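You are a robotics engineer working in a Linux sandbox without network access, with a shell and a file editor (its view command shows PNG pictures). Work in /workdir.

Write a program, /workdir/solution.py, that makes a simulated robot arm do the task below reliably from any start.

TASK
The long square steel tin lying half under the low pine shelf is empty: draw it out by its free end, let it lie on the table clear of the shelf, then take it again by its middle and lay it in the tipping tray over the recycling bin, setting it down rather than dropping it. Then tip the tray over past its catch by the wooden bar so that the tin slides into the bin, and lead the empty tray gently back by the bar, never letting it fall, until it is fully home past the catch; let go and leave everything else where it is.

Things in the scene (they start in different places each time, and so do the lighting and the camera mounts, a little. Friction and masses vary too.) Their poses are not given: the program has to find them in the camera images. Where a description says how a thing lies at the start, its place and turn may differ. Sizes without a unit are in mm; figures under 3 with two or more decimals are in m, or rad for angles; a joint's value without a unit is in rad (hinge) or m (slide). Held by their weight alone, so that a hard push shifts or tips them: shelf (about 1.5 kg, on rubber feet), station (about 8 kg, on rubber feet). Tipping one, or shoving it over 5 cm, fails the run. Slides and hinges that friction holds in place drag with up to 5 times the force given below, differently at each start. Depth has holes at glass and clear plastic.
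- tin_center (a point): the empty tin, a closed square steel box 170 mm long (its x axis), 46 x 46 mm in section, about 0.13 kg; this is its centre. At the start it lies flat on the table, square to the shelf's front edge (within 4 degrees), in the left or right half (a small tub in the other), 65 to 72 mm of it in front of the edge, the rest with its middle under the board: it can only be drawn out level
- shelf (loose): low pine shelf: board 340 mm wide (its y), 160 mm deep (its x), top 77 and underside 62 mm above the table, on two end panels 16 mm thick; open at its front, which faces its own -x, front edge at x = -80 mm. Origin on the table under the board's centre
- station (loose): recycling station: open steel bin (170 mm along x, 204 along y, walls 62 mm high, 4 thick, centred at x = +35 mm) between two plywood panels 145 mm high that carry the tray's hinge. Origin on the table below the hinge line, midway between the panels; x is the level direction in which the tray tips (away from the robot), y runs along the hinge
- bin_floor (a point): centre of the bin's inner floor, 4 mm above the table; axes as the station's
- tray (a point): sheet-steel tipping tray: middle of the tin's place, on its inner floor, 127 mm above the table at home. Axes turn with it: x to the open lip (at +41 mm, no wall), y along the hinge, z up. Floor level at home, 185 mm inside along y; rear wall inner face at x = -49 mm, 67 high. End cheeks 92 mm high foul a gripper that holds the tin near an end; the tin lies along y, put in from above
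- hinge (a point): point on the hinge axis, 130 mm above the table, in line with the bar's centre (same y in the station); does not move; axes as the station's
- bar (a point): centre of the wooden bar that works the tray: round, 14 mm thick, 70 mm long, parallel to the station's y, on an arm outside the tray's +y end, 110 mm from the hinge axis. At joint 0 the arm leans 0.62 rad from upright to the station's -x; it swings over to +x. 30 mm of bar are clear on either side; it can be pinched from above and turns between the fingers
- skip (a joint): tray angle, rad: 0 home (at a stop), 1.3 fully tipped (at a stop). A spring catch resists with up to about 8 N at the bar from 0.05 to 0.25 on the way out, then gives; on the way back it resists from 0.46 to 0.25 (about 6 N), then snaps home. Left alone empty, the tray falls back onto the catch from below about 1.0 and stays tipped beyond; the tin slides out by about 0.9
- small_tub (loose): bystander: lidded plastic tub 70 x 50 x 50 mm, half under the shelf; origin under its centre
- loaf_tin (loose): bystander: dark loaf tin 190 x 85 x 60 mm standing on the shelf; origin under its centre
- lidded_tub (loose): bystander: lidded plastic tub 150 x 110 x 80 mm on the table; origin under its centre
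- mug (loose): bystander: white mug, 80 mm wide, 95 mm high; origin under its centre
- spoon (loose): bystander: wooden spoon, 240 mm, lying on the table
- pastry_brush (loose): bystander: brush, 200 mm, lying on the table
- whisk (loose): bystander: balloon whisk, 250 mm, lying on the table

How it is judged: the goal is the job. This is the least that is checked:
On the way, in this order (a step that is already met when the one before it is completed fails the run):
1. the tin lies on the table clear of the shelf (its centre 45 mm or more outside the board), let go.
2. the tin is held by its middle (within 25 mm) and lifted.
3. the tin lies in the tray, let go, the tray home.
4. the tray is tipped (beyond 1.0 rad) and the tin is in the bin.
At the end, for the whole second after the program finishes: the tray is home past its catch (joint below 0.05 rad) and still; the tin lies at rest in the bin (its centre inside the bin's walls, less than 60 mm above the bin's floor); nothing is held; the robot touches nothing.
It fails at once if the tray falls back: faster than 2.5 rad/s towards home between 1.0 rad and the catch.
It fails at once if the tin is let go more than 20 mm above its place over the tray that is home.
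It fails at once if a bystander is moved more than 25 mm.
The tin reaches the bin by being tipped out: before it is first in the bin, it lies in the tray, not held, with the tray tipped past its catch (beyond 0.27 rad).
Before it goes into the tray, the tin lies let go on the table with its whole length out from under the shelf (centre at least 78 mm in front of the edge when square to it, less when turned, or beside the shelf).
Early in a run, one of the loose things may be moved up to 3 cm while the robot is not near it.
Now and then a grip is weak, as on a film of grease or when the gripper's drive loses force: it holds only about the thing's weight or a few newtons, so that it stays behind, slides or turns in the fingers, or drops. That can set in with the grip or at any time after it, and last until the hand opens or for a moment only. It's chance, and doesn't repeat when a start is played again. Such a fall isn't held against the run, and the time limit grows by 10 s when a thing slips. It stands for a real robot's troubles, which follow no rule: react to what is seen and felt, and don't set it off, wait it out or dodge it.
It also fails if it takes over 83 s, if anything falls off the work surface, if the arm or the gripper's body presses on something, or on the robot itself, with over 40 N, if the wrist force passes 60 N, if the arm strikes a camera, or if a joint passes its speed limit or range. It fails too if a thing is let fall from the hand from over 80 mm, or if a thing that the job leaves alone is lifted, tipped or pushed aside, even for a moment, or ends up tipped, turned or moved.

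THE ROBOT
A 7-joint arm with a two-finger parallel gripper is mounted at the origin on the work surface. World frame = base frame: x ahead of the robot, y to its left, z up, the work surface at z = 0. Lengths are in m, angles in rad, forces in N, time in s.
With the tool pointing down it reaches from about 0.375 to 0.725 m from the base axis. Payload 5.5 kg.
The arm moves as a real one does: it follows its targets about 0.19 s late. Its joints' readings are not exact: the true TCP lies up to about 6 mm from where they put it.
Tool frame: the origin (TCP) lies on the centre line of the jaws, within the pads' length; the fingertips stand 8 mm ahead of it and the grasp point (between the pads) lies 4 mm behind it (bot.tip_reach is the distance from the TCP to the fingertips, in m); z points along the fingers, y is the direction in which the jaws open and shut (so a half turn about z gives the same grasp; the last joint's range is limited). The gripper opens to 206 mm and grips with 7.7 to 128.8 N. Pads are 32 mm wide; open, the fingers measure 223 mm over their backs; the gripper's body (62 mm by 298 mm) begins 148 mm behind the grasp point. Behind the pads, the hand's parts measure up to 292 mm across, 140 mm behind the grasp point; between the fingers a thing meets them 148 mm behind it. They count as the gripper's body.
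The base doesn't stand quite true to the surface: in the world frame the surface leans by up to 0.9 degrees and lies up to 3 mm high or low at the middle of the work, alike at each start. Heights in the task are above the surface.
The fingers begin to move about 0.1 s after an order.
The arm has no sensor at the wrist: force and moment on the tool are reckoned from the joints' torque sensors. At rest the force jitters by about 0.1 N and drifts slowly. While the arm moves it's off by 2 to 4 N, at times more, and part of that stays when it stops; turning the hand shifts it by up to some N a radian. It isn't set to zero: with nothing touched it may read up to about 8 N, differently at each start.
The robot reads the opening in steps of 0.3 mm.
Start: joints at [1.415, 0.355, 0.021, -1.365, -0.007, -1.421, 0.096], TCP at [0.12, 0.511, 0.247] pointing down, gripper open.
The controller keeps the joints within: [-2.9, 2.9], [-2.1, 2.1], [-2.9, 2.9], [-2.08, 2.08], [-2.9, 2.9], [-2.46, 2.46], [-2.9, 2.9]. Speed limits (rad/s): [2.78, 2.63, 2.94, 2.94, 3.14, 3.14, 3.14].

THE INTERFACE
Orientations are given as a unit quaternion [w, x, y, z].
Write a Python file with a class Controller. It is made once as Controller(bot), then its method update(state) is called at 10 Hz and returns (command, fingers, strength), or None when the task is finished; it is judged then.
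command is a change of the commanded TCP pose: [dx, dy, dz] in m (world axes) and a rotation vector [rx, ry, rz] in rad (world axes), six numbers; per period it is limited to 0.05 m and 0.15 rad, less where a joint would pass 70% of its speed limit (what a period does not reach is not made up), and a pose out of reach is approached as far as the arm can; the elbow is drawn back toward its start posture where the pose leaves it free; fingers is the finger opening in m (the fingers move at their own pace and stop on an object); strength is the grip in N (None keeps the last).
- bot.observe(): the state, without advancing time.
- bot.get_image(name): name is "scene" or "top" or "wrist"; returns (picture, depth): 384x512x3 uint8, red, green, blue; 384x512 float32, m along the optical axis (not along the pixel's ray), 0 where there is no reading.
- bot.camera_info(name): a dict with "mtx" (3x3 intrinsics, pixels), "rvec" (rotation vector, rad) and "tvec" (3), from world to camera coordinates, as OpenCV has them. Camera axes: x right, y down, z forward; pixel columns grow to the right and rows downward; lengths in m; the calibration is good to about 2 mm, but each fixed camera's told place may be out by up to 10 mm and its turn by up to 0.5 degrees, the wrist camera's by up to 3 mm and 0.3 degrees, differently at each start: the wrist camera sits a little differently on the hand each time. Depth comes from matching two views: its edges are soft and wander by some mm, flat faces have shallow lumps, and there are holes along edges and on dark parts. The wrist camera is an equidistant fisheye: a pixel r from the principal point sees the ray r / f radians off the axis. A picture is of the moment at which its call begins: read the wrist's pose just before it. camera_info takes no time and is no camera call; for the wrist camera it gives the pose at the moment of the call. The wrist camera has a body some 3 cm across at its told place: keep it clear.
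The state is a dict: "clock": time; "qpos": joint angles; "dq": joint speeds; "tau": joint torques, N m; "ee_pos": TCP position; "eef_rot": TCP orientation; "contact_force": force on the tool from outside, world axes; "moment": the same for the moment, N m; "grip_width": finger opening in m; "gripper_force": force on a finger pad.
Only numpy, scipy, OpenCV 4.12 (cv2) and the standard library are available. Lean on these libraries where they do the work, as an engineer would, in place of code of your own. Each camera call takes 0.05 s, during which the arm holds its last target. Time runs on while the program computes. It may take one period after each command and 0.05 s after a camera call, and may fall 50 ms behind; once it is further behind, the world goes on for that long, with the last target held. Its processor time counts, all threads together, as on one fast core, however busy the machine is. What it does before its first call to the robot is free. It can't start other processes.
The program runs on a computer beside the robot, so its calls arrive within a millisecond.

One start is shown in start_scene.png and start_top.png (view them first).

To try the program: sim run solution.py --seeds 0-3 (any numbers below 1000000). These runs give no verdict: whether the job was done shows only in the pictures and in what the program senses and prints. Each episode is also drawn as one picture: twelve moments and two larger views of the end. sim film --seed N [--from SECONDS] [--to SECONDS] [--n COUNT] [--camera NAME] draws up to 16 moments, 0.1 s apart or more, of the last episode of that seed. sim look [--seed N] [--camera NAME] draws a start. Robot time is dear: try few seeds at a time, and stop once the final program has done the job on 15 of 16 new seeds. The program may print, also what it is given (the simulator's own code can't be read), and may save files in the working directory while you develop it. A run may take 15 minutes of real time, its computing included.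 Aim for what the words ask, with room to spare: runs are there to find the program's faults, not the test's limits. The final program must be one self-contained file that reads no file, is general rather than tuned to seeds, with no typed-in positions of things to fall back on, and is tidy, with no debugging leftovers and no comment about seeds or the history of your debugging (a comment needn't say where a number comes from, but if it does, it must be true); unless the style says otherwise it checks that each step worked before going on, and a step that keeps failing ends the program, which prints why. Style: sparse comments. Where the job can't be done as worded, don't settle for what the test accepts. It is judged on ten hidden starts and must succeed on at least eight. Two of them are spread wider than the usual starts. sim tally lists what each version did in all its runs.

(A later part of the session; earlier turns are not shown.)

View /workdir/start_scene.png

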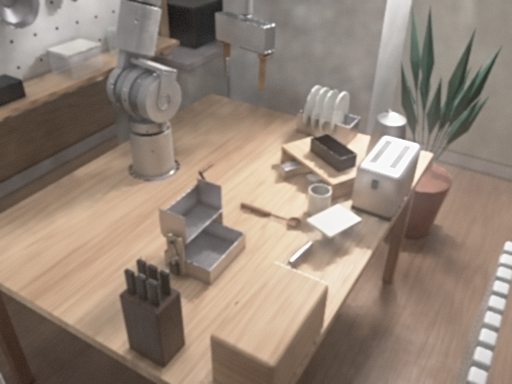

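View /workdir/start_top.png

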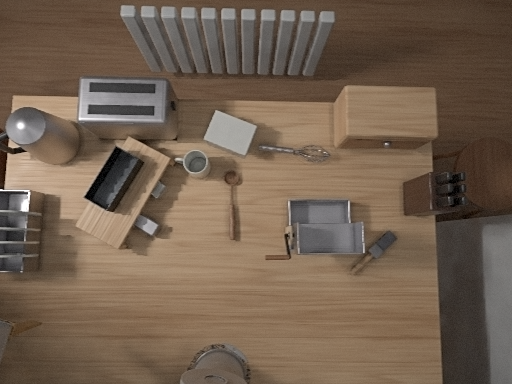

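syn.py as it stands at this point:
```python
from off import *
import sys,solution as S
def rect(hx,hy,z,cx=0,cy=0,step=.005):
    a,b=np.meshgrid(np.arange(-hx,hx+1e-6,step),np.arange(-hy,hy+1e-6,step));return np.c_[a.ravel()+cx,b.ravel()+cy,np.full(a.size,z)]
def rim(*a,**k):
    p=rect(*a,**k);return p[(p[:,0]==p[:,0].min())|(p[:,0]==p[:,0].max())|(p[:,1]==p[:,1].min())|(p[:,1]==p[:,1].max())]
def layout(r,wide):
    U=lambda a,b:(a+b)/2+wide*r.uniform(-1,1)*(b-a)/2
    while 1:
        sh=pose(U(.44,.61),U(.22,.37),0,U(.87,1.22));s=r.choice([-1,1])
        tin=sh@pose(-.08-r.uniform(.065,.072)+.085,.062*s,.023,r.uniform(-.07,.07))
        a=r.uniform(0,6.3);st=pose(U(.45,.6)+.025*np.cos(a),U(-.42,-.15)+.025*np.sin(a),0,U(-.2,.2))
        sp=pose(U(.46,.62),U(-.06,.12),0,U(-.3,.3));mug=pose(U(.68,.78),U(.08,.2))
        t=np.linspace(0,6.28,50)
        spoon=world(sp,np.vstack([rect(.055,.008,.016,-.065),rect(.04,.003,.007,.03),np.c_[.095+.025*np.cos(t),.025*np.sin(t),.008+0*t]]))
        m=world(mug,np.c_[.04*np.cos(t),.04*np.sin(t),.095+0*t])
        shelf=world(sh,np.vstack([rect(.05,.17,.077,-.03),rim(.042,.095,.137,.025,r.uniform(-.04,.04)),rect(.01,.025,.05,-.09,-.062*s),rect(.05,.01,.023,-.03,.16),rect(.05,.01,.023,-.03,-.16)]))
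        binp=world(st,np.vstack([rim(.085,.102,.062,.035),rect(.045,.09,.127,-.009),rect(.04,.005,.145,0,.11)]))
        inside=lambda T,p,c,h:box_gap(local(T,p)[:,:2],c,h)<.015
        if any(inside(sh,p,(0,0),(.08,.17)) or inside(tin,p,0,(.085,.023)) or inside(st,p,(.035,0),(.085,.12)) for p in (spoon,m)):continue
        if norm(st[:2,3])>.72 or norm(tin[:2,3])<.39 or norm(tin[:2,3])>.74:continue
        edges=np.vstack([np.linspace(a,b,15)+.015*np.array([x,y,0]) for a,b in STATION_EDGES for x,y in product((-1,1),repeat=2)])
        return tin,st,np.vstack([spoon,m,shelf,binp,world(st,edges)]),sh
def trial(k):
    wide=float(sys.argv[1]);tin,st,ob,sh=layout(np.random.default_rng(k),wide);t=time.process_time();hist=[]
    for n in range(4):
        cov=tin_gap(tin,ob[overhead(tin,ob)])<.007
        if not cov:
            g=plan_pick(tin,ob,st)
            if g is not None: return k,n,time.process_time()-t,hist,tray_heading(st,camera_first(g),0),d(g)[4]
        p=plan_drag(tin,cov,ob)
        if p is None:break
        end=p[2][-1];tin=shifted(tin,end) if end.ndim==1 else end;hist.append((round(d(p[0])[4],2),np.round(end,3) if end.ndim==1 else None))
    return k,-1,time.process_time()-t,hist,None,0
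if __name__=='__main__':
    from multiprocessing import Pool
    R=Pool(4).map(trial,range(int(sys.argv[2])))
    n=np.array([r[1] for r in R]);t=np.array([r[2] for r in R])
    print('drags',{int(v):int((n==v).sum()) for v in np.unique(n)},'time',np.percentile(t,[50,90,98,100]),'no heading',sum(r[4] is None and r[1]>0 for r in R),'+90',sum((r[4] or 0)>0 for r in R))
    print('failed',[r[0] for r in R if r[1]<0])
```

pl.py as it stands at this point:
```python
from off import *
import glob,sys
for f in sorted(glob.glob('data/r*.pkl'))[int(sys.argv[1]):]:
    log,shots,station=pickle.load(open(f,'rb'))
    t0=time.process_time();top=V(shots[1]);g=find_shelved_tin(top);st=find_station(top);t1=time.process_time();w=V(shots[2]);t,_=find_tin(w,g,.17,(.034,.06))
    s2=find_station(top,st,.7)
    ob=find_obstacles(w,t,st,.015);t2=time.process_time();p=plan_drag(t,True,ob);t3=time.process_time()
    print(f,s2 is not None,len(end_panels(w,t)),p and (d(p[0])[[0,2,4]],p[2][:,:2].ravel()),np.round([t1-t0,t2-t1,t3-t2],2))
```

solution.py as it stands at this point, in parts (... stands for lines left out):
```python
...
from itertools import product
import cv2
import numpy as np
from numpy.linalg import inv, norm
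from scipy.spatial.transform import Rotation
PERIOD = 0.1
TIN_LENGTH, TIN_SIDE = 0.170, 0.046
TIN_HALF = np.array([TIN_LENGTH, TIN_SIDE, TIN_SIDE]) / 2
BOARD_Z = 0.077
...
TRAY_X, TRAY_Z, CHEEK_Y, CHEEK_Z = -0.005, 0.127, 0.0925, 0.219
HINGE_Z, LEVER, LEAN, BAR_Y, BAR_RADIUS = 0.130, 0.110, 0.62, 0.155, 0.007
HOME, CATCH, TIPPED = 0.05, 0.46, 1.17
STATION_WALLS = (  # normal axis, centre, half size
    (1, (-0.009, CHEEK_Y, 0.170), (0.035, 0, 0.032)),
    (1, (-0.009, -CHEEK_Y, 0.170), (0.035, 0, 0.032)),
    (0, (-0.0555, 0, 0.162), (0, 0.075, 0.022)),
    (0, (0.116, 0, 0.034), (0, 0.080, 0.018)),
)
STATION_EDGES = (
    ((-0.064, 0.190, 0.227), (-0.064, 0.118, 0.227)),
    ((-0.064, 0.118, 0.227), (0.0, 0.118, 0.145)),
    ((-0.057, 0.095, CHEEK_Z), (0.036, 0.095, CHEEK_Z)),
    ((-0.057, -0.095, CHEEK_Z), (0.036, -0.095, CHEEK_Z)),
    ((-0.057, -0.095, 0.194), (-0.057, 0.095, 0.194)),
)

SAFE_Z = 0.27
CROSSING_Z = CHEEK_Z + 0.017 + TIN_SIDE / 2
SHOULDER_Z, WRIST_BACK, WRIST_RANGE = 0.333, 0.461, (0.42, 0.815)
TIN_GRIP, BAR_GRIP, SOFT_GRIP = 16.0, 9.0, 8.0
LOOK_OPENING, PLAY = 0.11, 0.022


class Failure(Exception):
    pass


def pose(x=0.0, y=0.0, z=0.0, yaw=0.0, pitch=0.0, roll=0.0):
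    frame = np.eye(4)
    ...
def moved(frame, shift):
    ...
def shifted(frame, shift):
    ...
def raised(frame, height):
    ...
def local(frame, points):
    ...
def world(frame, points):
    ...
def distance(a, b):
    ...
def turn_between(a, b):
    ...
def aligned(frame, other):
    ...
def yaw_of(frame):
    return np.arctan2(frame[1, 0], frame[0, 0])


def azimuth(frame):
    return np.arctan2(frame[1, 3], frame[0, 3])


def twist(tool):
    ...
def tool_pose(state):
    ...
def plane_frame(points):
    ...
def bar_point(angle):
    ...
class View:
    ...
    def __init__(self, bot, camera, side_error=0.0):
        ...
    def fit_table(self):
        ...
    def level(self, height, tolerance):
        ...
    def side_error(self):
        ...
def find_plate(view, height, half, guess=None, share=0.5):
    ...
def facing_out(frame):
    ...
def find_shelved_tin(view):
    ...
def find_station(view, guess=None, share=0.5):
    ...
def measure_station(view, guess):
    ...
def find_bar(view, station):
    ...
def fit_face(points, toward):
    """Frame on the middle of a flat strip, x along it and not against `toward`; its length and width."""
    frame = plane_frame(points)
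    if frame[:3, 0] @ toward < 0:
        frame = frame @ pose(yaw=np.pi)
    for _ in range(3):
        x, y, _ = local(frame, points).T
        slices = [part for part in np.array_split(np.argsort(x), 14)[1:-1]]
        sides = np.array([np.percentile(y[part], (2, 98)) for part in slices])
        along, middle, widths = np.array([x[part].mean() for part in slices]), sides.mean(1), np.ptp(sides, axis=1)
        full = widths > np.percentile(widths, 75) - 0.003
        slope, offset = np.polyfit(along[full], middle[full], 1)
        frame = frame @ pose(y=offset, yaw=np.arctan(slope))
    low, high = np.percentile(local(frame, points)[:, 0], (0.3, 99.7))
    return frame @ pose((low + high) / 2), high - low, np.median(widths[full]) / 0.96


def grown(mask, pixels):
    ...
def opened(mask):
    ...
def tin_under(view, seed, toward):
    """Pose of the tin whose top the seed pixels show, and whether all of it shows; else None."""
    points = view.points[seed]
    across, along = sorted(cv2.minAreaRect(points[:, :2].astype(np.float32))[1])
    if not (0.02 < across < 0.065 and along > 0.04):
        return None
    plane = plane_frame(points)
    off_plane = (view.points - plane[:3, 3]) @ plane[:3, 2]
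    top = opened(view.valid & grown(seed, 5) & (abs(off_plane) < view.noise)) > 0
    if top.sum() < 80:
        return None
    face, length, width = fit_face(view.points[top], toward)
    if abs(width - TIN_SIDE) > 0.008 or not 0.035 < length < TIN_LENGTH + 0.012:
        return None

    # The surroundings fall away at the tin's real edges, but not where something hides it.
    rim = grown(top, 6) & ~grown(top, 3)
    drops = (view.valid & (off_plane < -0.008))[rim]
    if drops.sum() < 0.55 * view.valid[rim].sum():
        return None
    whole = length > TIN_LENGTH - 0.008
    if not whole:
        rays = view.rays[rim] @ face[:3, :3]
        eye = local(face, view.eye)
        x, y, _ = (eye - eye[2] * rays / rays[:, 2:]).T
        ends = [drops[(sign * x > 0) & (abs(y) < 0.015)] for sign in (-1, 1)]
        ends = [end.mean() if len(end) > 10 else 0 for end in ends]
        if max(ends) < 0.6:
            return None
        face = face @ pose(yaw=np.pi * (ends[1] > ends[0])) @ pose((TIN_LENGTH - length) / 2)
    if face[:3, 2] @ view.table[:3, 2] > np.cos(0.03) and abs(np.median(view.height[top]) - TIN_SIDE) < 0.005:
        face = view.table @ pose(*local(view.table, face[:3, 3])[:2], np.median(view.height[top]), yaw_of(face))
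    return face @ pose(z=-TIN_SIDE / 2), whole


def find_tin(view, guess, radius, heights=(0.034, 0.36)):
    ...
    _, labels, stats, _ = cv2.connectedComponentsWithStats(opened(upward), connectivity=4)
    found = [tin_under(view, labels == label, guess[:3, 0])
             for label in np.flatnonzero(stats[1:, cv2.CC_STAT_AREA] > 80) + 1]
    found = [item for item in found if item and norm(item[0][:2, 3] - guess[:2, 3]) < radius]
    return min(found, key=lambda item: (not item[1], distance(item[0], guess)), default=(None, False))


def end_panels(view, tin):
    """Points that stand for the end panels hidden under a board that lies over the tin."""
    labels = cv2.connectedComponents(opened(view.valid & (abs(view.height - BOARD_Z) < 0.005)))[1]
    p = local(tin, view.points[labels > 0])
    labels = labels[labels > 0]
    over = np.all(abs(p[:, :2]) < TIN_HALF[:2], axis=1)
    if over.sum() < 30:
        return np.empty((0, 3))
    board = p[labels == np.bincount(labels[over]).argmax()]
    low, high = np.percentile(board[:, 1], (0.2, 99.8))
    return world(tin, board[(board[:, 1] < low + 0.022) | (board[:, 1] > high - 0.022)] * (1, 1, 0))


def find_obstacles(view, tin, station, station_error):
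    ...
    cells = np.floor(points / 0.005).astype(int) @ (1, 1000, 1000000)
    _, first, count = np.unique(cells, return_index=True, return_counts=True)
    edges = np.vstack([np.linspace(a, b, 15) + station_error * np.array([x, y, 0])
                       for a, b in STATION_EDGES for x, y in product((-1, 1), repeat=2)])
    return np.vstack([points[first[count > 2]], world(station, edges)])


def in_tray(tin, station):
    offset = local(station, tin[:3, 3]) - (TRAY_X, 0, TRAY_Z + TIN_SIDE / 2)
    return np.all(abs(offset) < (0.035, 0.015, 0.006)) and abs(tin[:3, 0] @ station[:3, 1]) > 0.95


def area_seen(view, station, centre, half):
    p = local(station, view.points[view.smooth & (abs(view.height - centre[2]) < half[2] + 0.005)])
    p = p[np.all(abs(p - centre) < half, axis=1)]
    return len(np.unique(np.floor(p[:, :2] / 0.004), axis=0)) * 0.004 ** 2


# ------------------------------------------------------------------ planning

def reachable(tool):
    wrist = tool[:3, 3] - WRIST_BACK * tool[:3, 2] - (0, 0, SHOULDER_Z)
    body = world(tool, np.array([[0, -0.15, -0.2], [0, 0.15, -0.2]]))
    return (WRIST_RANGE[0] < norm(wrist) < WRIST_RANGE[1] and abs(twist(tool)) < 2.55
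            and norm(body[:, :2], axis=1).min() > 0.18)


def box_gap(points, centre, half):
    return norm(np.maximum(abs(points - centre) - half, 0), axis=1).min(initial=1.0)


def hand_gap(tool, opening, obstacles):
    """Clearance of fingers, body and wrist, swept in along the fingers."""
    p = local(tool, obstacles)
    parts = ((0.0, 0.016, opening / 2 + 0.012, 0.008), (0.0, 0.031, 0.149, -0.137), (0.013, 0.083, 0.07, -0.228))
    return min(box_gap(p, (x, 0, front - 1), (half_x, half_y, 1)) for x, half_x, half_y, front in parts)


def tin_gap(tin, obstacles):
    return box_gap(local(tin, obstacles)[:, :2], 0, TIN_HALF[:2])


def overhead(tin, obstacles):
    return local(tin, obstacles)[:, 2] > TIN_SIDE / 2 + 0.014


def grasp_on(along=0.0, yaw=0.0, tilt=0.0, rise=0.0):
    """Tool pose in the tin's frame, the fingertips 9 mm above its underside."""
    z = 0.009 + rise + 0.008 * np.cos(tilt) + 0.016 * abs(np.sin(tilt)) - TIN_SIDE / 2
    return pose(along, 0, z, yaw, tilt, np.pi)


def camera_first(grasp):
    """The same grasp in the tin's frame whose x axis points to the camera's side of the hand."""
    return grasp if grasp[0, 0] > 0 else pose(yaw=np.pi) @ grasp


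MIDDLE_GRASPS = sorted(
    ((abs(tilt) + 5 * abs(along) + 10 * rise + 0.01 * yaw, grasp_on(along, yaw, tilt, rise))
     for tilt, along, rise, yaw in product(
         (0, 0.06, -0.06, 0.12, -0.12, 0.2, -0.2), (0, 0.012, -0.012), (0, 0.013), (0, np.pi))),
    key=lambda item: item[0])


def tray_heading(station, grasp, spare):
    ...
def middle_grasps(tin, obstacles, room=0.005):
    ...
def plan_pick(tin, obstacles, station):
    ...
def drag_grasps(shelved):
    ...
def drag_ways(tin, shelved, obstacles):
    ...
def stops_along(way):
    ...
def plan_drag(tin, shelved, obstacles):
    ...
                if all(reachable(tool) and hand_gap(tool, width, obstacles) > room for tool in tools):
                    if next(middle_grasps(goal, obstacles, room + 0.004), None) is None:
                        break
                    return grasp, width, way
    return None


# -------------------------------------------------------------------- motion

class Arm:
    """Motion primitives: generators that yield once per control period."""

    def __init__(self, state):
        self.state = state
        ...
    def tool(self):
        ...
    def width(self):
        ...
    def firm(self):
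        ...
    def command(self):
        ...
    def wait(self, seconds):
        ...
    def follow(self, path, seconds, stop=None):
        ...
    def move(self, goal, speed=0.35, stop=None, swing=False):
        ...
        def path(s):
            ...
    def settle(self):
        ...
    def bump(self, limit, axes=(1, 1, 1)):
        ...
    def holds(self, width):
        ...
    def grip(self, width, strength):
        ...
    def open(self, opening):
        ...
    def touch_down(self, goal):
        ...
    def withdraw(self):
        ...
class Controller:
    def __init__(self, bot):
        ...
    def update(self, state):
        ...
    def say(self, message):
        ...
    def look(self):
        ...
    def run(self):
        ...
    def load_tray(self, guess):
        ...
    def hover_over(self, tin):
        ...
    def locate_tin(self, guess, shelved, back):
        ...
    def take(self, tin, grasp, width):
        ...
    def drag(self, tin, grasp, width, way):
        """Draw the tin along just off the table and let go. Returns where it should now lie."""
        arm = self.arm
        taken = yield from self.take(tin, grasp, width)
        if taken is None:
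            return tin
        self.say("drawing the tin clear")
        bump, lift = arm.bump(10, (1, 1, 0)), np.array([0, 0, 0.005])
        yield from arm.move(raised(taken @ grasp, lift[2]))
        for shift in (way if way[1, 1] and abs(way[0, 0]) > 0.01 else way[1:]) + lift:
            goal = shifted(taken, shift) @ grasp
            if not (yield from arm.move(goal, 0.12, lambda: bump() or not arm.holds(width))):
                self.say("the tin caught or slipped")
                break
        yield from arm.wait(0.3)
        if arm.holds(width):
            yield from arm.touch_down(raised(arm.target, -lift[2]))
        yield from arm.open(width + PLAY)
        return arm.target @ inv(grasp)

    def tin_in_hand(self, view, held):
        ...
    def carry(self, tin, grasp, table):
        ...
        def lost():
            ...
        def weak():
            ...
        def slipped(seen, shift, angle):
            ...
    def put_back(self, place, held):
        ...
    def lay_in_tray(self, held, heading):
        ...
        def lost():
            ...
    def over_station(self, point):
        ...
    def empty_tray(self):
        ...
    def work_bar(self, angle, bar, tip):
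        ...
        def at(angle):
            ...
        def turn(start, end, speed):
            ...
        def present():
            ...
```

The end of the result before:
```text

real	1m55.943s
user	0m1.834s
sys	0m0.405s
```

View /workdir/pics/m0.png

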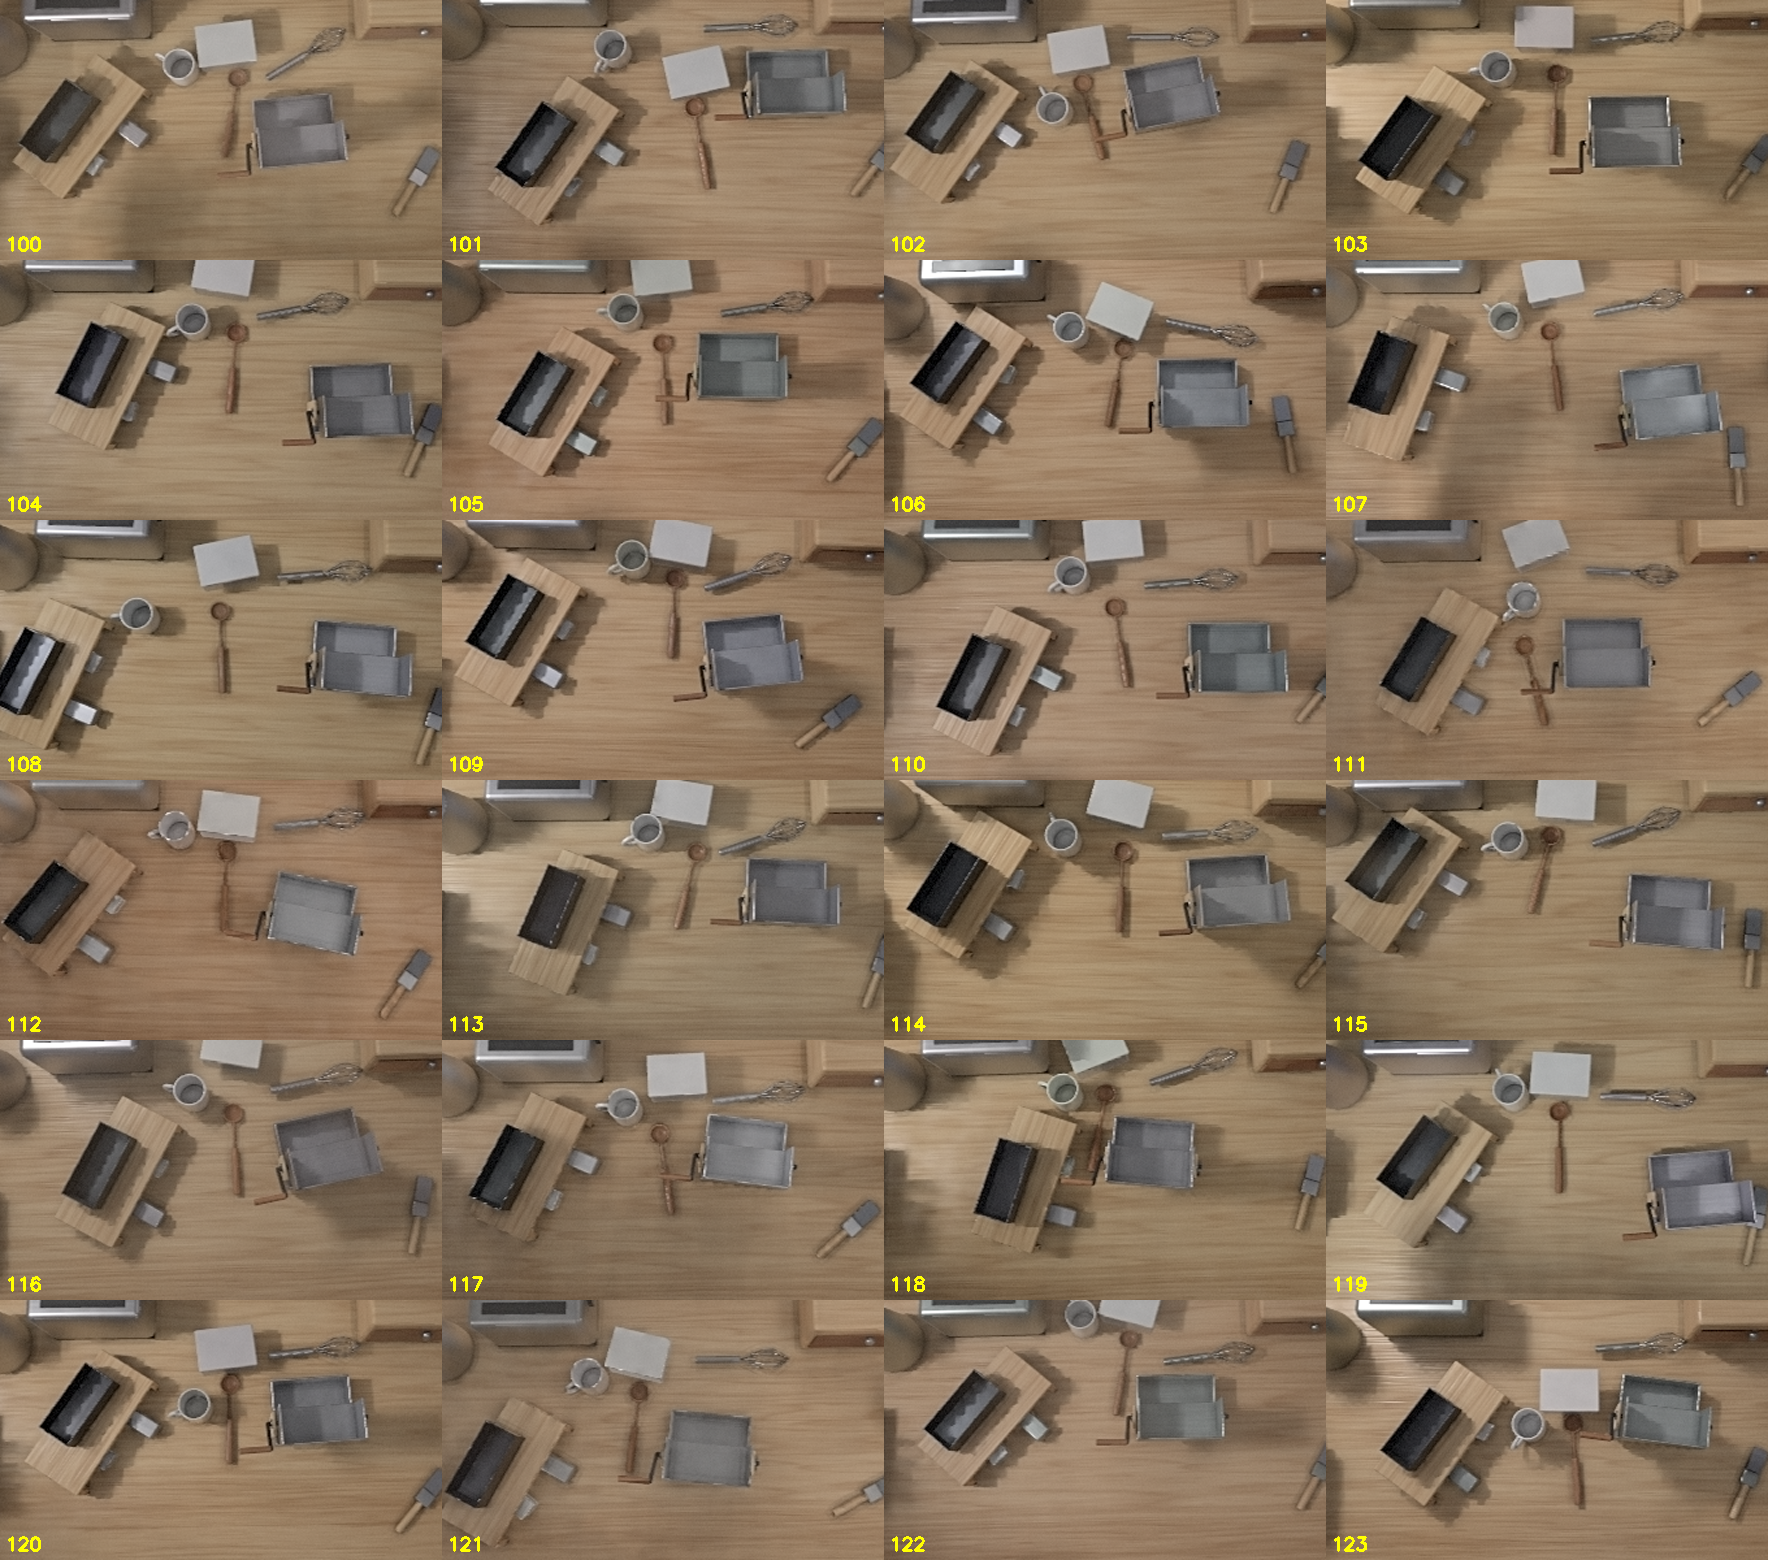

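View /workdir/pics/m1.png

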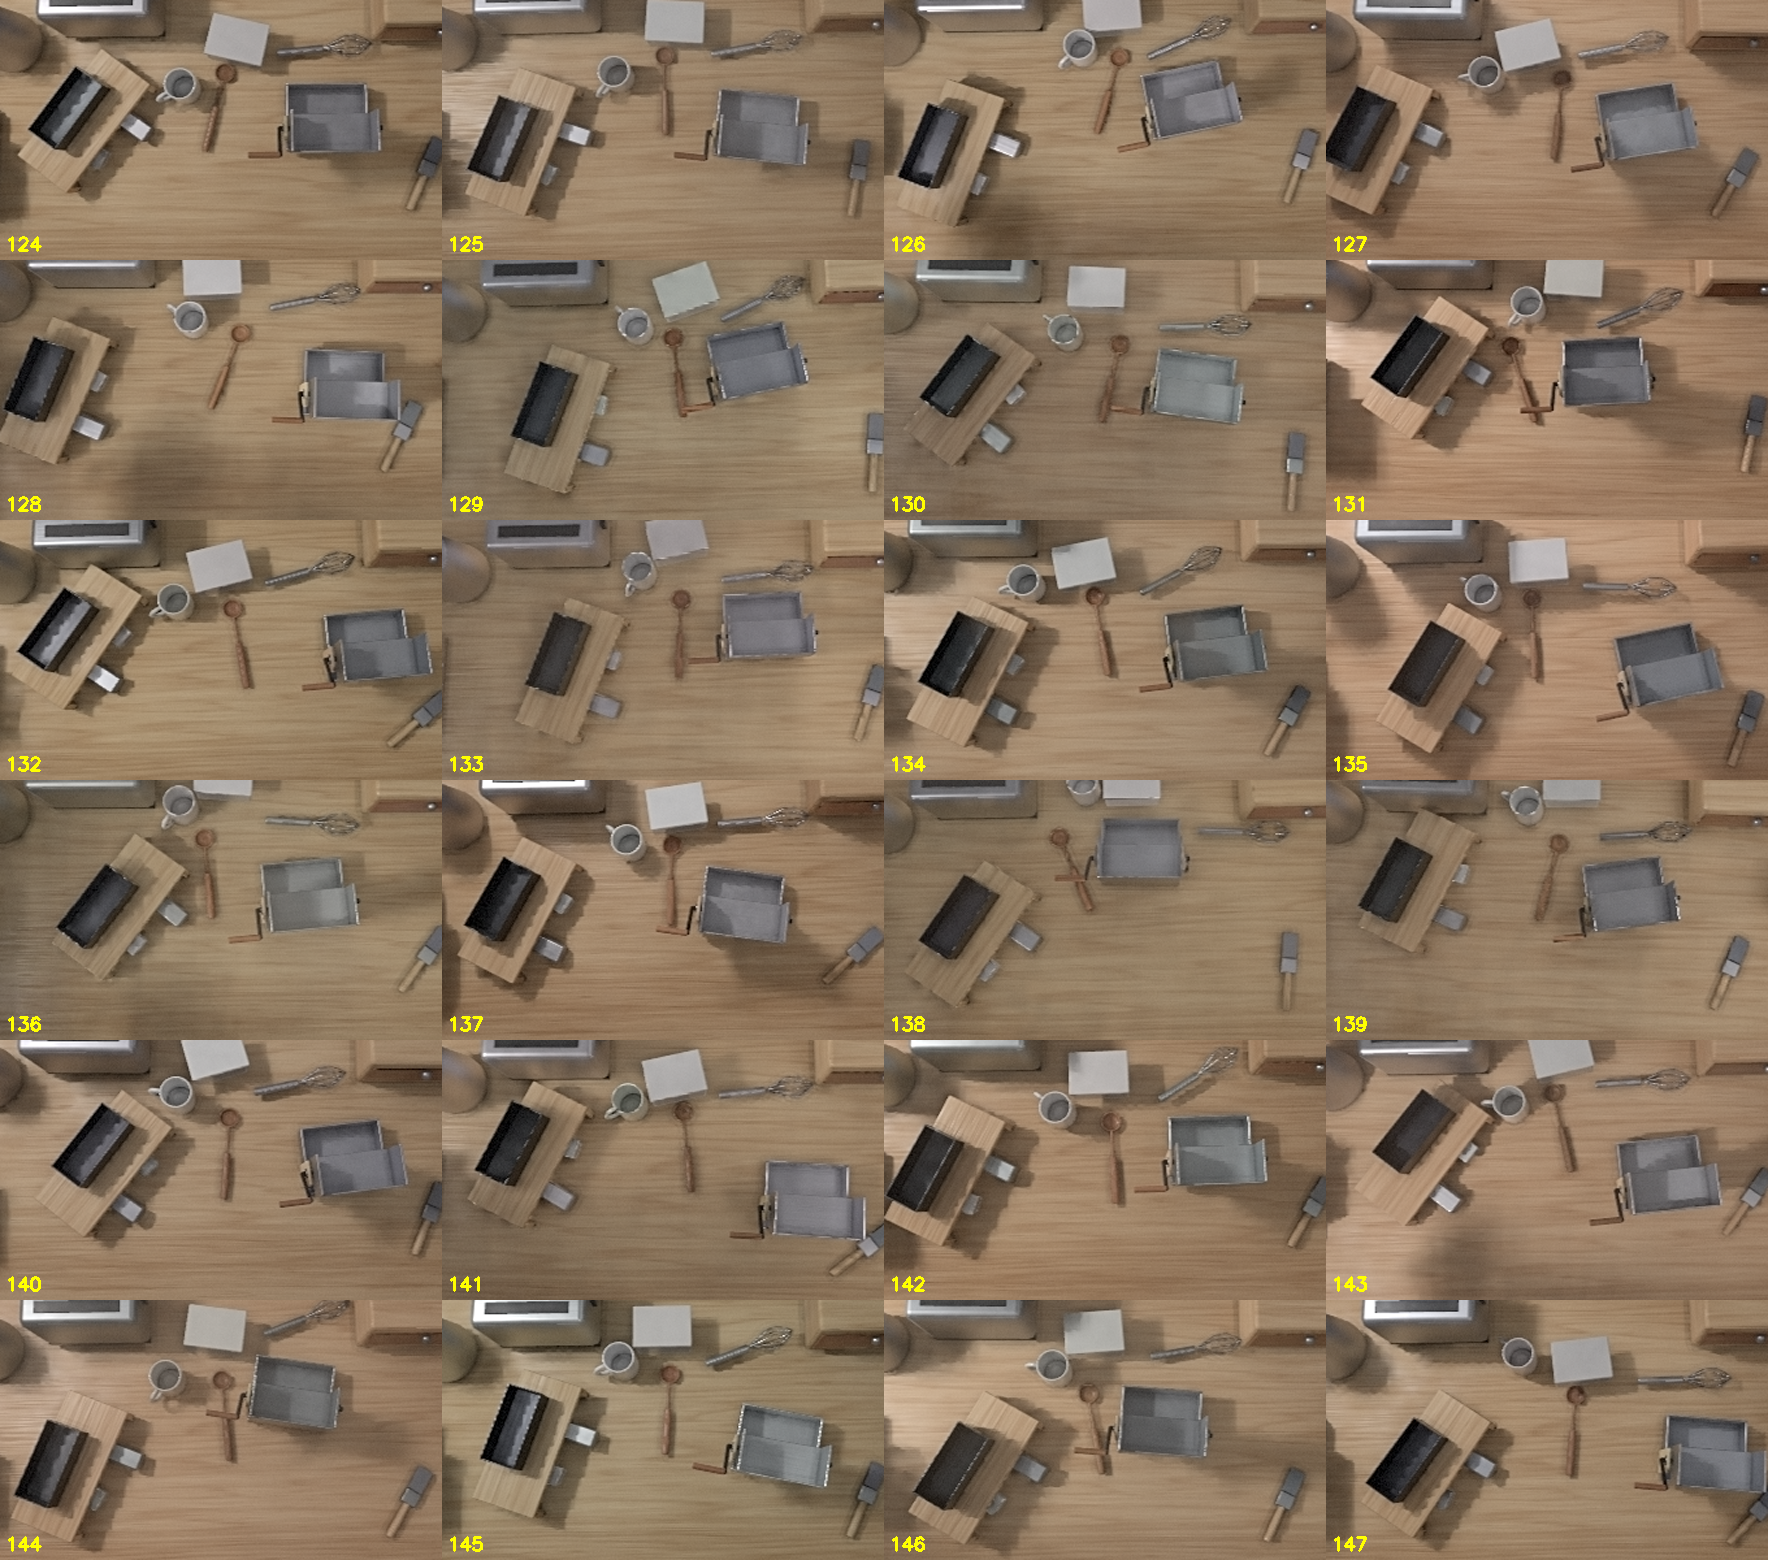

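```bash
cd /workdir; cp solution.py old1.py; python3 - <<'E'
s=open('solution.py').read()
def rep(a,b,n=1):
    global s
    assert s.count(a)==n,(a,s.count(a)); s=s.replace(a,b)
def block(a,b,new):
    global s
    i=s.index(a);j=s.index(b);s=s[:i]+new+s[j:]

rep("np.arctan2(frame[1, 0], frame[0, 0])","np.arctan2(frame[..., 1, 0], frame[..., 0, 0])")
rep("np.arctan2(frame[1, 3], frame[0, 3])","np.arctan2(frame[..., 1, 3], frame[..., 0, 3])")
rep('''    frame = plane_frame(points)
    if frame[:3, 0] @ toward < 0:
        frame = frame @ pose(yaw=np.pi)
''','''    frame = plane_frame(points)
    ahead = toward @ frame[:3, :3]
    if np.ptp(local(frame, points)[:, 0]) < 0.072:
        frame = frame @ pose(yaw=np.arctan2(ahead[1], ahead[0]))
    elif ahead[0] < 0:
        frame = frame @ pose(yaw=np.pi)
''')
rep("x along it and not against `toward`; its length and width","x along it (`toward` if in doubt); its length and width")
rep("[part for part in np.array_split(np.argsort(x), 14)[1:-1]]","np.array_split(np.argsort(x), 14)[1:-1]")
rep("and along > 0.04","and along > 0.03")
rep("not 0.035 < length","not 0.032 < length")

block("def end_panels(","def in_tray",'''def under_board(view, tin, points):
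    """Stand-ins for what a board near the tin hides: its end panels and the rest of things half under it."""
    labels = cv2.connectedComponents(opened(view.valid & (abs(view.height - BOARD_Z) < 0.005)))[1]
    top, labels = view.points[labels > 0], labels[labels > 0]
    over = np.all(abs(local(tin, top)[:, :2]) < TIN_HALF[:2] + 0.01, axis=1)
    if over.sum() < 30:
        return np.empty((0, 3))
    top = top[labels == np.bincount(labels[over]).argmax()]
    centre, size, angle = cv2.minAreaRect(top[:, :2].astype(np.float32))
    shelf = aligned(pose(*centre, tin[2, 3], np.radians(angle) + np.pi / 2 * (size[0] > size[1])), tin)
    front, side = -min(size) / 2, max(size) / 2 - 0.018
    x, y, z = local(shelf, points).T
    sticking_out = (abs(x - front + 0.01) < 0.02) & (abs(y) < side) & (abs(z - 0.022) < 0.012)
    lanes = np.r_[np.unique(np.round(y[sticking_out] / 0.004)) * 0.004, -side, side]
    return world(shelf, np.array(list(product(front + np.arange(0, 0.12, 0.012), lanes, [0]))))


def find_obstacles(view, tin, station, station_error):
    """Points on all that stands around the tin, with the station's thin edges filled in from its pose."""
    seen = view.smooth & (view.height > 0.0045) & (view.height < 0.3)
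    p = local(tin, view.points)
    seen &= (norm(p[..., :2], axis=-1) < 0.38) & np.any(abs(p) > TIN_HALF + 0.006, axis=-1)
    flat = (cv2.morphologyEx(view.height, cv2.MORPH_GRADIENT, np.ones((7, 7))) < 0.008) & (view.height > 0.03)
    points = view.points[seen & ~flat]
    cells = np.floor(points / 0.005).astype(int) @ (1, 1000, 1000000)
    _, first, count = np.unique(cells, return_index=True, return_counts=True)
    points = np.vstack([points[first[count > 2]], view.points[::12, ::12][(seen & flat)[::12, ::12]]])
    edges = np.vstack([np.linspace(a, b, 15) + station_error * np.array([x, y, 0])
                       for a, b in STATION_EDGES for x, y in product((-1, 1), repeat=2)])
    return np.vstack([points, under_board(view, tin, points), world(station, edges)])


''')

block("def reachable(","def overhead(",'''def reachable(tool):
    """Whether the arm can take the pose (or each of a stack) with the hand clear of its own base."""
    place, jaws, fingers = tool[..., :3, 3], tool[..., :3, 1], tool[..., :3, 2]
    stretch = norm(place - WRIST_BACK * fingers - (0, 0, SHOULDER_Z), axis=-1)
    body = np.minimum(*(norm((place - 0.2 * fingers + end * jaws)[..., :2], axis=-1) for end in (-0.15, 0.15)))
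    return (stretch > WRIST_RANGE[0]) & (stretch < WRIST_RANGE[1]) & (abs(twist(tool)) < 2.55) & (body > 0.18)


def box_gap(frames, points, boxes):
    """Least distance from the points to boxes (centre, half size) in a frame, or in each of a stack."""
    axes = np.swapaxes(frames[..., :3, :3], -1, -2).astype(np.float32)
    p = axes @ points.T.astype(np.float32) - axes @ frames[..., :3, 3:].astype(np.float32)
    squares = [sum(np.maximum(abs(p[..., i, :] - float(centre[i])) - float(half[i]), 0) ** 2 for i in range(len(half)))
               for centre, half in boxes]
    return np.sqrt(np.min([square.min(-1, initial=1) for square in squares], axis=0))


def hand_gap(tool, opening, obstacles):
    """Clearance of fingers, body and wrist, swept in along the fingers."""
    parts = ((0.0, 0.016, opening / 2 + 0.012, 0.008), (0.0, 0.031, 0.149, -0.137), (0.013, 0.083, 0.07, -0.228))
    return box_gap(tool, obstacles, [((x, 0, front - 1), (half_x, half_y, 1)) for x, half_x, half_y, front in parts])


def tin_gap(tin, obstacles):
    return box_gap(tin, obstacles, [((0, 0), TIN_HALF[:2])])


''')

block("MIDDLE_GRASPS = sorted(","# -------------------------------------------------------------------- motion",'''def middle_grasps(alongs, rises):
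    """Costs and grasps on the tin's middle, the plainest first."""
    tilts = (0, 0.06, -0.06, 0.12, -0.12, 0.2, -0.2, 0.3, -0.3)
    return sorted(((abs(tilt) + 5 * abs(along) + 10 * rise + 0.001 * yaw, grasp_on(along, yaw, tilt, rise))
                   for tilt, along, rise, yaw in product(tilts, alongs, rises, (0, np.pi))),
                  key=lambda item: item[0])


def drag_grasps(shelved):
    """Costs, grasps and widths held for dragging the tin, the plainest first."""
    end = TIN_LENGTH / 2 - 0.019
    if shelved:
        holds = [(0, -end, 0, TIN_SIDE), (0.5, -end - 0.01, 0, TIN_SIDE)]
        tilts = (-0.1, 0, 0.05, 0.1, 0.15, 0.2, 0.25, 0.3, 0.35, 0.4, 0.5, 0.6, 0.7)
    else:
        holds = [(0, along, yaw, TIN_SIDE) for along in (0, -end, end) for yaw in (0, np.pi)]
        holds += [(0.1, 0, yaw, TIN_LENGTH) for yaw in (-np.pi / 2, np.pi / 2)]
        tilts = 0.15 * np.arange(-4, 5)
    return sorted(((cost + abs(tilt) + 25 * rise, grasp_on(along, yaw, tilt, rise), width)
                   for (cost, along, yaw, width), tilt, rise in product(holds, tilts, (0, 0.012))),
                  key=lambda item: item[0])


def tray_heading(station, grasp, spare):
    """Which way round the tin, so held, can be brought over the tray with reach to spare; else None."""
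    for yaw in (-np.pi / 2, np.pi / 2):
        if reachable(station @ pose(TRAY_X + spare, 0, CROSSING_Z, yaw) @ grasp):
            return yaw
    return None


def plan_pick(tin, obstacles, station):
    """A grasp on the tin's middle, if possible with room around it and the tray in easy reach; else None."""
    options = []
    for cost, grasp in middle_grasps((0, 0.012, -0.012), (0, 0.013)):
        gap = hand_gap(tin @ grasp, TIN_SIDE + PLAY, obstacles) if reachable(tin @ grasp) else 0
        if gap > 0.004:
            far = sum(tray_heading(station, camera_first(grasp), spare) is None for spare in (0.005, 0.025))
            options.append((cost + 0.3 * far - 40 * min(gap, 0.012), grasp))
    return min(options, key=lambda item: item[0])[1] if options else None


def along_way(ways, s):
    """Tin poses, relative to its start, at share s of ways (x, y, yaw, lateness of the swerve)."""
    x, y, yaw, lateness = np.moveaxis(ways, -1, 0)
    swerve = s ** lateness
    frames = np.tile(np.eye(4), swerve.shape + (1, 1))
    frames[..., 0, 0] = frames[..., 1, 1] = np.cos(yaw * swerve)
    frames[..., 1, 0] = np.sin(yaw * swerve)
    frames[..., 0, 1] = -frames[..., 1, 0]
    frames[..., 0, 3], frames[..., 1, 3] = x * s, y * swerve
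    return frames


def drag_ways(tin, shelved, obstacles):
    """Ways along which the tin touches nothing, their costs, and whether they end in the open; best first."""
    if shelved:
        grid = product(-0.008 * np.arange(2, 20), 0.015 * np.arange(-6, 7), 0.15 * np.arange(-4, 5), (1, 3))
    else:
        grid = product(0.025 * np.arange(-7, 8), 0.025 * np.arange(-7, 8), 0.3 * np.arange(-2, 3), (1,))
    ways = np.array(list(grid))
    near = obstacles[norm(obstacles[:, :2] - tin[:2, 3], axis=1) < 0.33]
    above, beside = near[overhead(tin, near)], near[~overhead(tin, near)]
    side_room, least = np.ones(len(ways)), min(0.006, tin_gap(tin, beside))
    for s in WAY_STOPS[::-1]:
        side_room = np.minimum(side_room, tin_gap(tin @ along_way(ways, s), beside))
        ways, side_room = ways[side_room >= least], side_room[side_room >= least]
    head_room = tin_gap(tin @ along_way(ways, 1.0), above)
    x, y, yaw, lateness = abs(ways.T)
    costs = 0.04 * x + (0.06 - 0.004 * lateness) * y + 0.012 * yaw
    costs += 0.044 - np.minimum(head_room, 0.022) - np.minimum(side_room, 0.022)
    order = np.argsort(costs)
    return ways[order], costs[order], head_room[order] > 0.011


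def pick_costs(goals, obstacles):
    costs = np.full(len(goals), np.inf)
    for cost, grasp in middle_grasps((0,), (0,)):
        left = np.flatnonzero(np.isinf(costs) & reachable(goals @ grasp))
        costs[left[hand_gap(goals[left] @ grasp, TIN_SIDE + PLAY, obstacles) > 0.009]] = cost
    return costs


def best_drag(tin, grasps, ways, costs, obstacles, to_pick):
    """Branch and bound over ways and grasps for the cheapest pair that the hand has room for."""
    best, plan = np.inf, None
    for first in range(0, len(ways), 50):
        if costs[first] > best:
            break
        some, cost = ways[first:first + 50], costs[first:first + 50]
        stops = tin @ along_way(some[:, None], WAY_STOPS)
        if to_pick:
            cost = cost + 0.05 * pick_costs(stops[:, -1], obstacles)
        for grasp_cost, grasp, width, start_gap in grasps:
            left = np.flatnonzero((cost + 0.02 * grasp_cost < best) & reachable(stops @ grasp).all(1))
            gap = np.minimum(start_gap, hand_gap(stops[left, -1] @ grasp, width + PLAY, obstacles))
            left, gap = left[gap > 0.004], gap[gap > 0.004]
            if len(left):
                gap = np.minimum(gap, hand_gap(stops[left, :-1] @ grasp, width, obstacles).min(1))
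                totals = np.where(gap > 0.004, cost[left] + 0.02 * grasp_cost + 3 * np.maximum(0.012 - gap, 0), np.inf)
                if totals.min() < best:
                    best, plan = totals.min(), (grasp, width, some[left[totals.argmin()]])
    return plan


def plan_drag(tin, shelved, obstacles):
    """Grasp, width held and way to where the tin can be picked up, or failing that further out; else None."""
    grasps = [(cost, grasp, width, hand_gap(tin @ grasp, width + PLAY, obstacles))
              for cost, grasp, width in drag_grasps(shelved) if reachable(tin @ grasp)]
    grasps = [grasp for grasp in grasps if grasp[3] > 0.004]
    ways, costs, clear = drag_ways(tin, shelved, obstacles)
    plan = best_drag(tin, grasps, ways[clear], costs[clear], obstacles, True)
    if plan is None and shelved:
        costs = costs + 0.4 * ways[:, 0]
        order = np.argsort(costs)
        plan = best_drag(tin, grasps, ways[order], costs[order], obstacles, False)
    return plan


''')
rep("LOOK_OPENING, PLAY = 0.11, 0.022\n","LOOK_OPENING, PLAY = 0.11, 0.022\nWAY_STOPS = np.array([0.15, 0.3, 0.45, 0.58, 0.7, 0.81, 0.91, 1.0])\n")
rep('''        bump, lift = arm.bump(10, (1, 1, 0)), np.array([0, 0, 0.005])
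        yield from arm.move(raised(taken @ grasp, lift[2]))
        for shift in (way if way[1, 1] and abs(way[0, 0]) > 0.01 else way[1:]) + lift:
            goal = shifted(taken, shift) @ grasp
            if not (yield from arm.move(goal, 0.12, lambda: bump() or not arm.holds(width))):
                self.say("the tin caught or slipped")
                break
''','''        bump, lift = arm.bump(10, (1, 1, 0)), 0.005
        yield from arm.move(raised(taken @ grasp, lift))
        seconds = 0.6 + (norm(way[:2]) + 0.1 * abs(way[2])) / 0.09
        if not (yield from arm.follow(lambda s: raised(taken @ along_way(way, s) @ grasp, lift), seconds,
                                      lambda: bump() or not arm.holds(width))):
            self.say("the tin caught or slipped")
''')
rep("raised(arm.target, -lift[2])","raised(arm.target, -lift)")
open('solution.py','w').write(s)

s=open('syn.py').read()
rep("end=p[2][-1];tin=shifted(tin,end) if end.ndim==1 else end;hist.append((round(d(p[0])[4],2),np.round(end,3) if end.ndim==1 else None))","tin=tin@along_way(p[2],1.);hist.append((round(d(p[0])[4],2),p[2]))")
rep("rect(.05,.17,.077,-.03),","rim(.05,.17,.077,-.03),rect(.05,.17,.077,-.03,step=.017),")
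rep("rect(.01,.025,.05,-.09,-.062*s)","rim(.07,.025,.05,-.03,-.062*s)")
rep("rect(.05,.01,.023,-.03,.16),rect(.05,.01,.023,-.03,-.16)","rect(.05,.0,.023,-.03,.152),rect(.05,.0,.023,-.03,-.152)")
rep("rect(.045,.09,.127,-.009)","rect(.045,.09,.127,-.009,step=.015)")
rep("sh=pose(U(.44,.61),U(.22,.37),0,U(.87,1.22))","sh=pose(U(.42,.61),U(.18,.40),0,U(.87,1.28))")
rep("U(-.42,-.15)","U(-.42,-.12)")
rep("sp=pose(U(.46,.62),U(-.06,.12)","sp=pose(U(.48,.66),U(-.07,.09)")
open('syn.py','w').write(s)
s=open('pl.py').read()
rep("len(end_panels(w,t))","len(ob),len(under_board(w,t,ob))");rep("p[2][:,:2].ravel()","p[2]")
open('pl.py','w').write(s)
E
export OMP_NUM_THREADS=1 OPENBLAS_NUM_THREADS=1; python3 pl.py 0; python3 syn.py 1 300; python3 syn.py 1.3 300
```

```text
data/r1544524_4661.pkl True 2253 140 (array([-0.066, -0.006,  0.   ]), array([-0.128, -0.015,  0.   ,  3.   ])) [0.5  0.1  0.25]
data/r1554312_6004.pkl True 2191 130 (array([-0.066, -0.006,  0.   ]), array([-0.128, -0.015,  0.   ,  3.   ])) [0.61 0.1  0.24]
data/r1563546_7013.pkl True 2339 140 (array([-0.066 , -0.0044,  0.1   ]), array([-0.128,  0.   ,  0.   ,  3.   ])) [0.55 0.1  0.16]
data/r1563547_7018.pkl True 2184 150 (array([-0.066, -0.006,  0.   ]), array([-0.128,  0.   ,  0.   ,  1.   ])) [0.57 0.1  0.24]
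data/r1563555_7016.pkl True 2020 150 (array([-0.066 , -0.0037,  0.15  ]), array([-0.12, -0.06,  0.15,  3.  ])) [0.57 0.1  0.27]
data/r1563555_7020.pkl True 1883 150 (array([-0.066 , -0.0037,  0.15  ]), array([-0.128,  0.   ,  0.   ,  3.   ])) [0.48 0.1  0.18]
data/r1578117_11150.pkl True 2377 130 (array([-0.066 , -0.0044,  0.1   ]), array([-0.128,  0.   ,  0.   ,  3.   ])) [0.5  0.09 0.16]
data/r1581774_12103.pkl True 1852 140 (array([-0.066 , -0.0052,  0.05  ]), array([-0.128, -0.015,  0.   ,  3.   ])) [0.57 0.11 0.19]
data/r1581778_12105.pkl True 2878 140 (array([-0.066, -0.006,  0.   ]), array([-0.128,  0.045,  0.   ,  3.   ])) [0.54 0.1  0.23]
data/r1581790_12104.pkl True 2619 150 (array([-0.066, -0.006,  0.   ]), array([-0.128,  0.   ,  0.   ,  3.   ])) [0.47 0.1  0.3 ]
data/r1598183_14898.pkl True 2804 120 (array([-0.066 , -0.0052,  0.05  ]), array([-0.136,  0.06 , -0.15 ,  3.   ])) [0.51 0.09 0.19]
data/r1602644_15932.pkl True 2730 140 (array([-0.066 , -0.0016,  0.3   ]), array([-0.128,  0.015,  0.6  ,  1.   ])) [0.48 0.1  0.99]
data/r1608038_17726.pkl True 1738 140 (array([-0.066, -0.003,  0.2  ]), array([-0.128, -0.03 ,  0.   ,  3.   ])) [0.46 0.08 0.21]
multiprocessing.pool.RemoteTraceback: 
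"""
Traceback (most recent call last):
  File "/workdir/syn.py", line 25, in trial
    wide=float(sys.argv[1]);tin,st,ob,sh=layout(np.random.default_rng(k),wide);t=time.process_time();hist=[]
                                         ~~~~~~^^^^^^^^^^^^^^^^^^^^^^^^^^^^^^^
  File "/workdir/syn.py", line 20, in layout
    if any(inside(sh,p,(0,0),(.08,.17)) or inside(tin,p,0,(.085,.023)) or inside(st,p,(.035,0),(.085,.12)) for p in (spoon,m)):continue
       ~~~^^^^^^^^^^^^^^^^^^^^^^^^^^^^^^^^^^^^^^^^^^^^^^^^^^^^^^^^^^^^^^^^^^^^^^^^^^^^^^^^^^^^^^^^^^^^^^^^^^^^^^^^^^^^^^^^^^^^
  File "/workdir/syn.py", line 20, in <genexpr>
    if any(inside(sh,p,(0,0),(.08,.17)) or inside(tin,p,0,(.085,.023)) or inside(st,p,(.035,0),(.085,.12)) for p in (spoon,m)):continue
           ~~~~~~^^^^^^^^^^^^^^^^^^^^^^
  File "/workdir/syn.py", line 19, in <lambda>
    inside=lambda T,p,c,h:box_gap(local(T,p)[:,:2],c,h)<.015
                          ~~~~~~~^^^^^^^^^^^^^^^^^^^^^^
  File "/workdir/solution.py", line 394, in box_gap
    p = axes @ points.T.astype(np.float32) - axes @ frames[..., :3, 3:].astype(np.float32)
               ^^^^^^^^
AttributeError: 'tuple' object has no attribute 'T'
"""

The above exception was the direct cause of the following exception:

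Traceback (most recent call last):
  File "/workdir/syn.py", line 37, in <module>
    R=Pool(4).map(trial,range(int(sys.argv[2])))
AttributeError: 'tuple' object has no attribute 'T'
multiprocessing.pool.RemoteTraceback: 
"""
Traceback (most recent call last):
  File "/workdir/syn.py", line 25, in trial
    wide=float(sys.argv[1]);tin,st,ob,sh=layout(np.random.default_rng(k),wide);t=time.process_time();hist=[]
                                         ~~~~~~^^^^^^^^^^^^^^^^^^^^^^^^^^^^^^^
  File "/workdir/syn.py", line 20, in layout
    if any(inside(sh,p,(0,0),(.08,.17)) or inside(tin,p,0,(.085,.023)) or inside(st,p,(.035,0),(.085,.12)) for p in (spoon,m)):continue
       ~~~^^^^^^^^^^^^^^^^^^^^^^^^^^^^^^^^^^^^^^^^^^^^^^^^^^^^^^^^^^^^^^^^^^^^^^^^^^^^^^^^^^^^^^^^^^^^^^^^^^^^^^^^^^^^^^^^^^^^
  File "/workdir/syn.py", line 20, in <genexpr>
    if any(inside(sh,p,(0,0),(.08,.17)) or inside(tin,p,0,(.085,.023)) or inside(st,p,(.035,0),(.085,.12)) for p in (spoon,m)):continue
           ~~~~~~^^^^^^^^^^^^^^^^^^^^^^
  File "/workdir/syn.py", line 19, in <lambda>
    inside=lambda T,p,c,h:box_gap(local(T,p)[:,:2],c,h)<.015
                          ~~~~~~~^^^^^^^^^^^^^^^^^^^^^^
  File "/workdir/solution.py", line 394, in box_gap
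    p = axes @ points.T.astype(np.float32) - axes @ frames[..., :3, 3:].astype(np.float32)
               ^^^^^^^^
AttributeError: 'tuple' object has no attribute 'T'
"""

The above exception was the direct cause of the following exception:

Traceback (most recent call last):
  File "/workdir/syn.py", line 37, in <module>
    R=Pool(4).map(trial,range(int(sys.argv[2])))
AttributeError: 'tuple' object has no attribute 'T'
```

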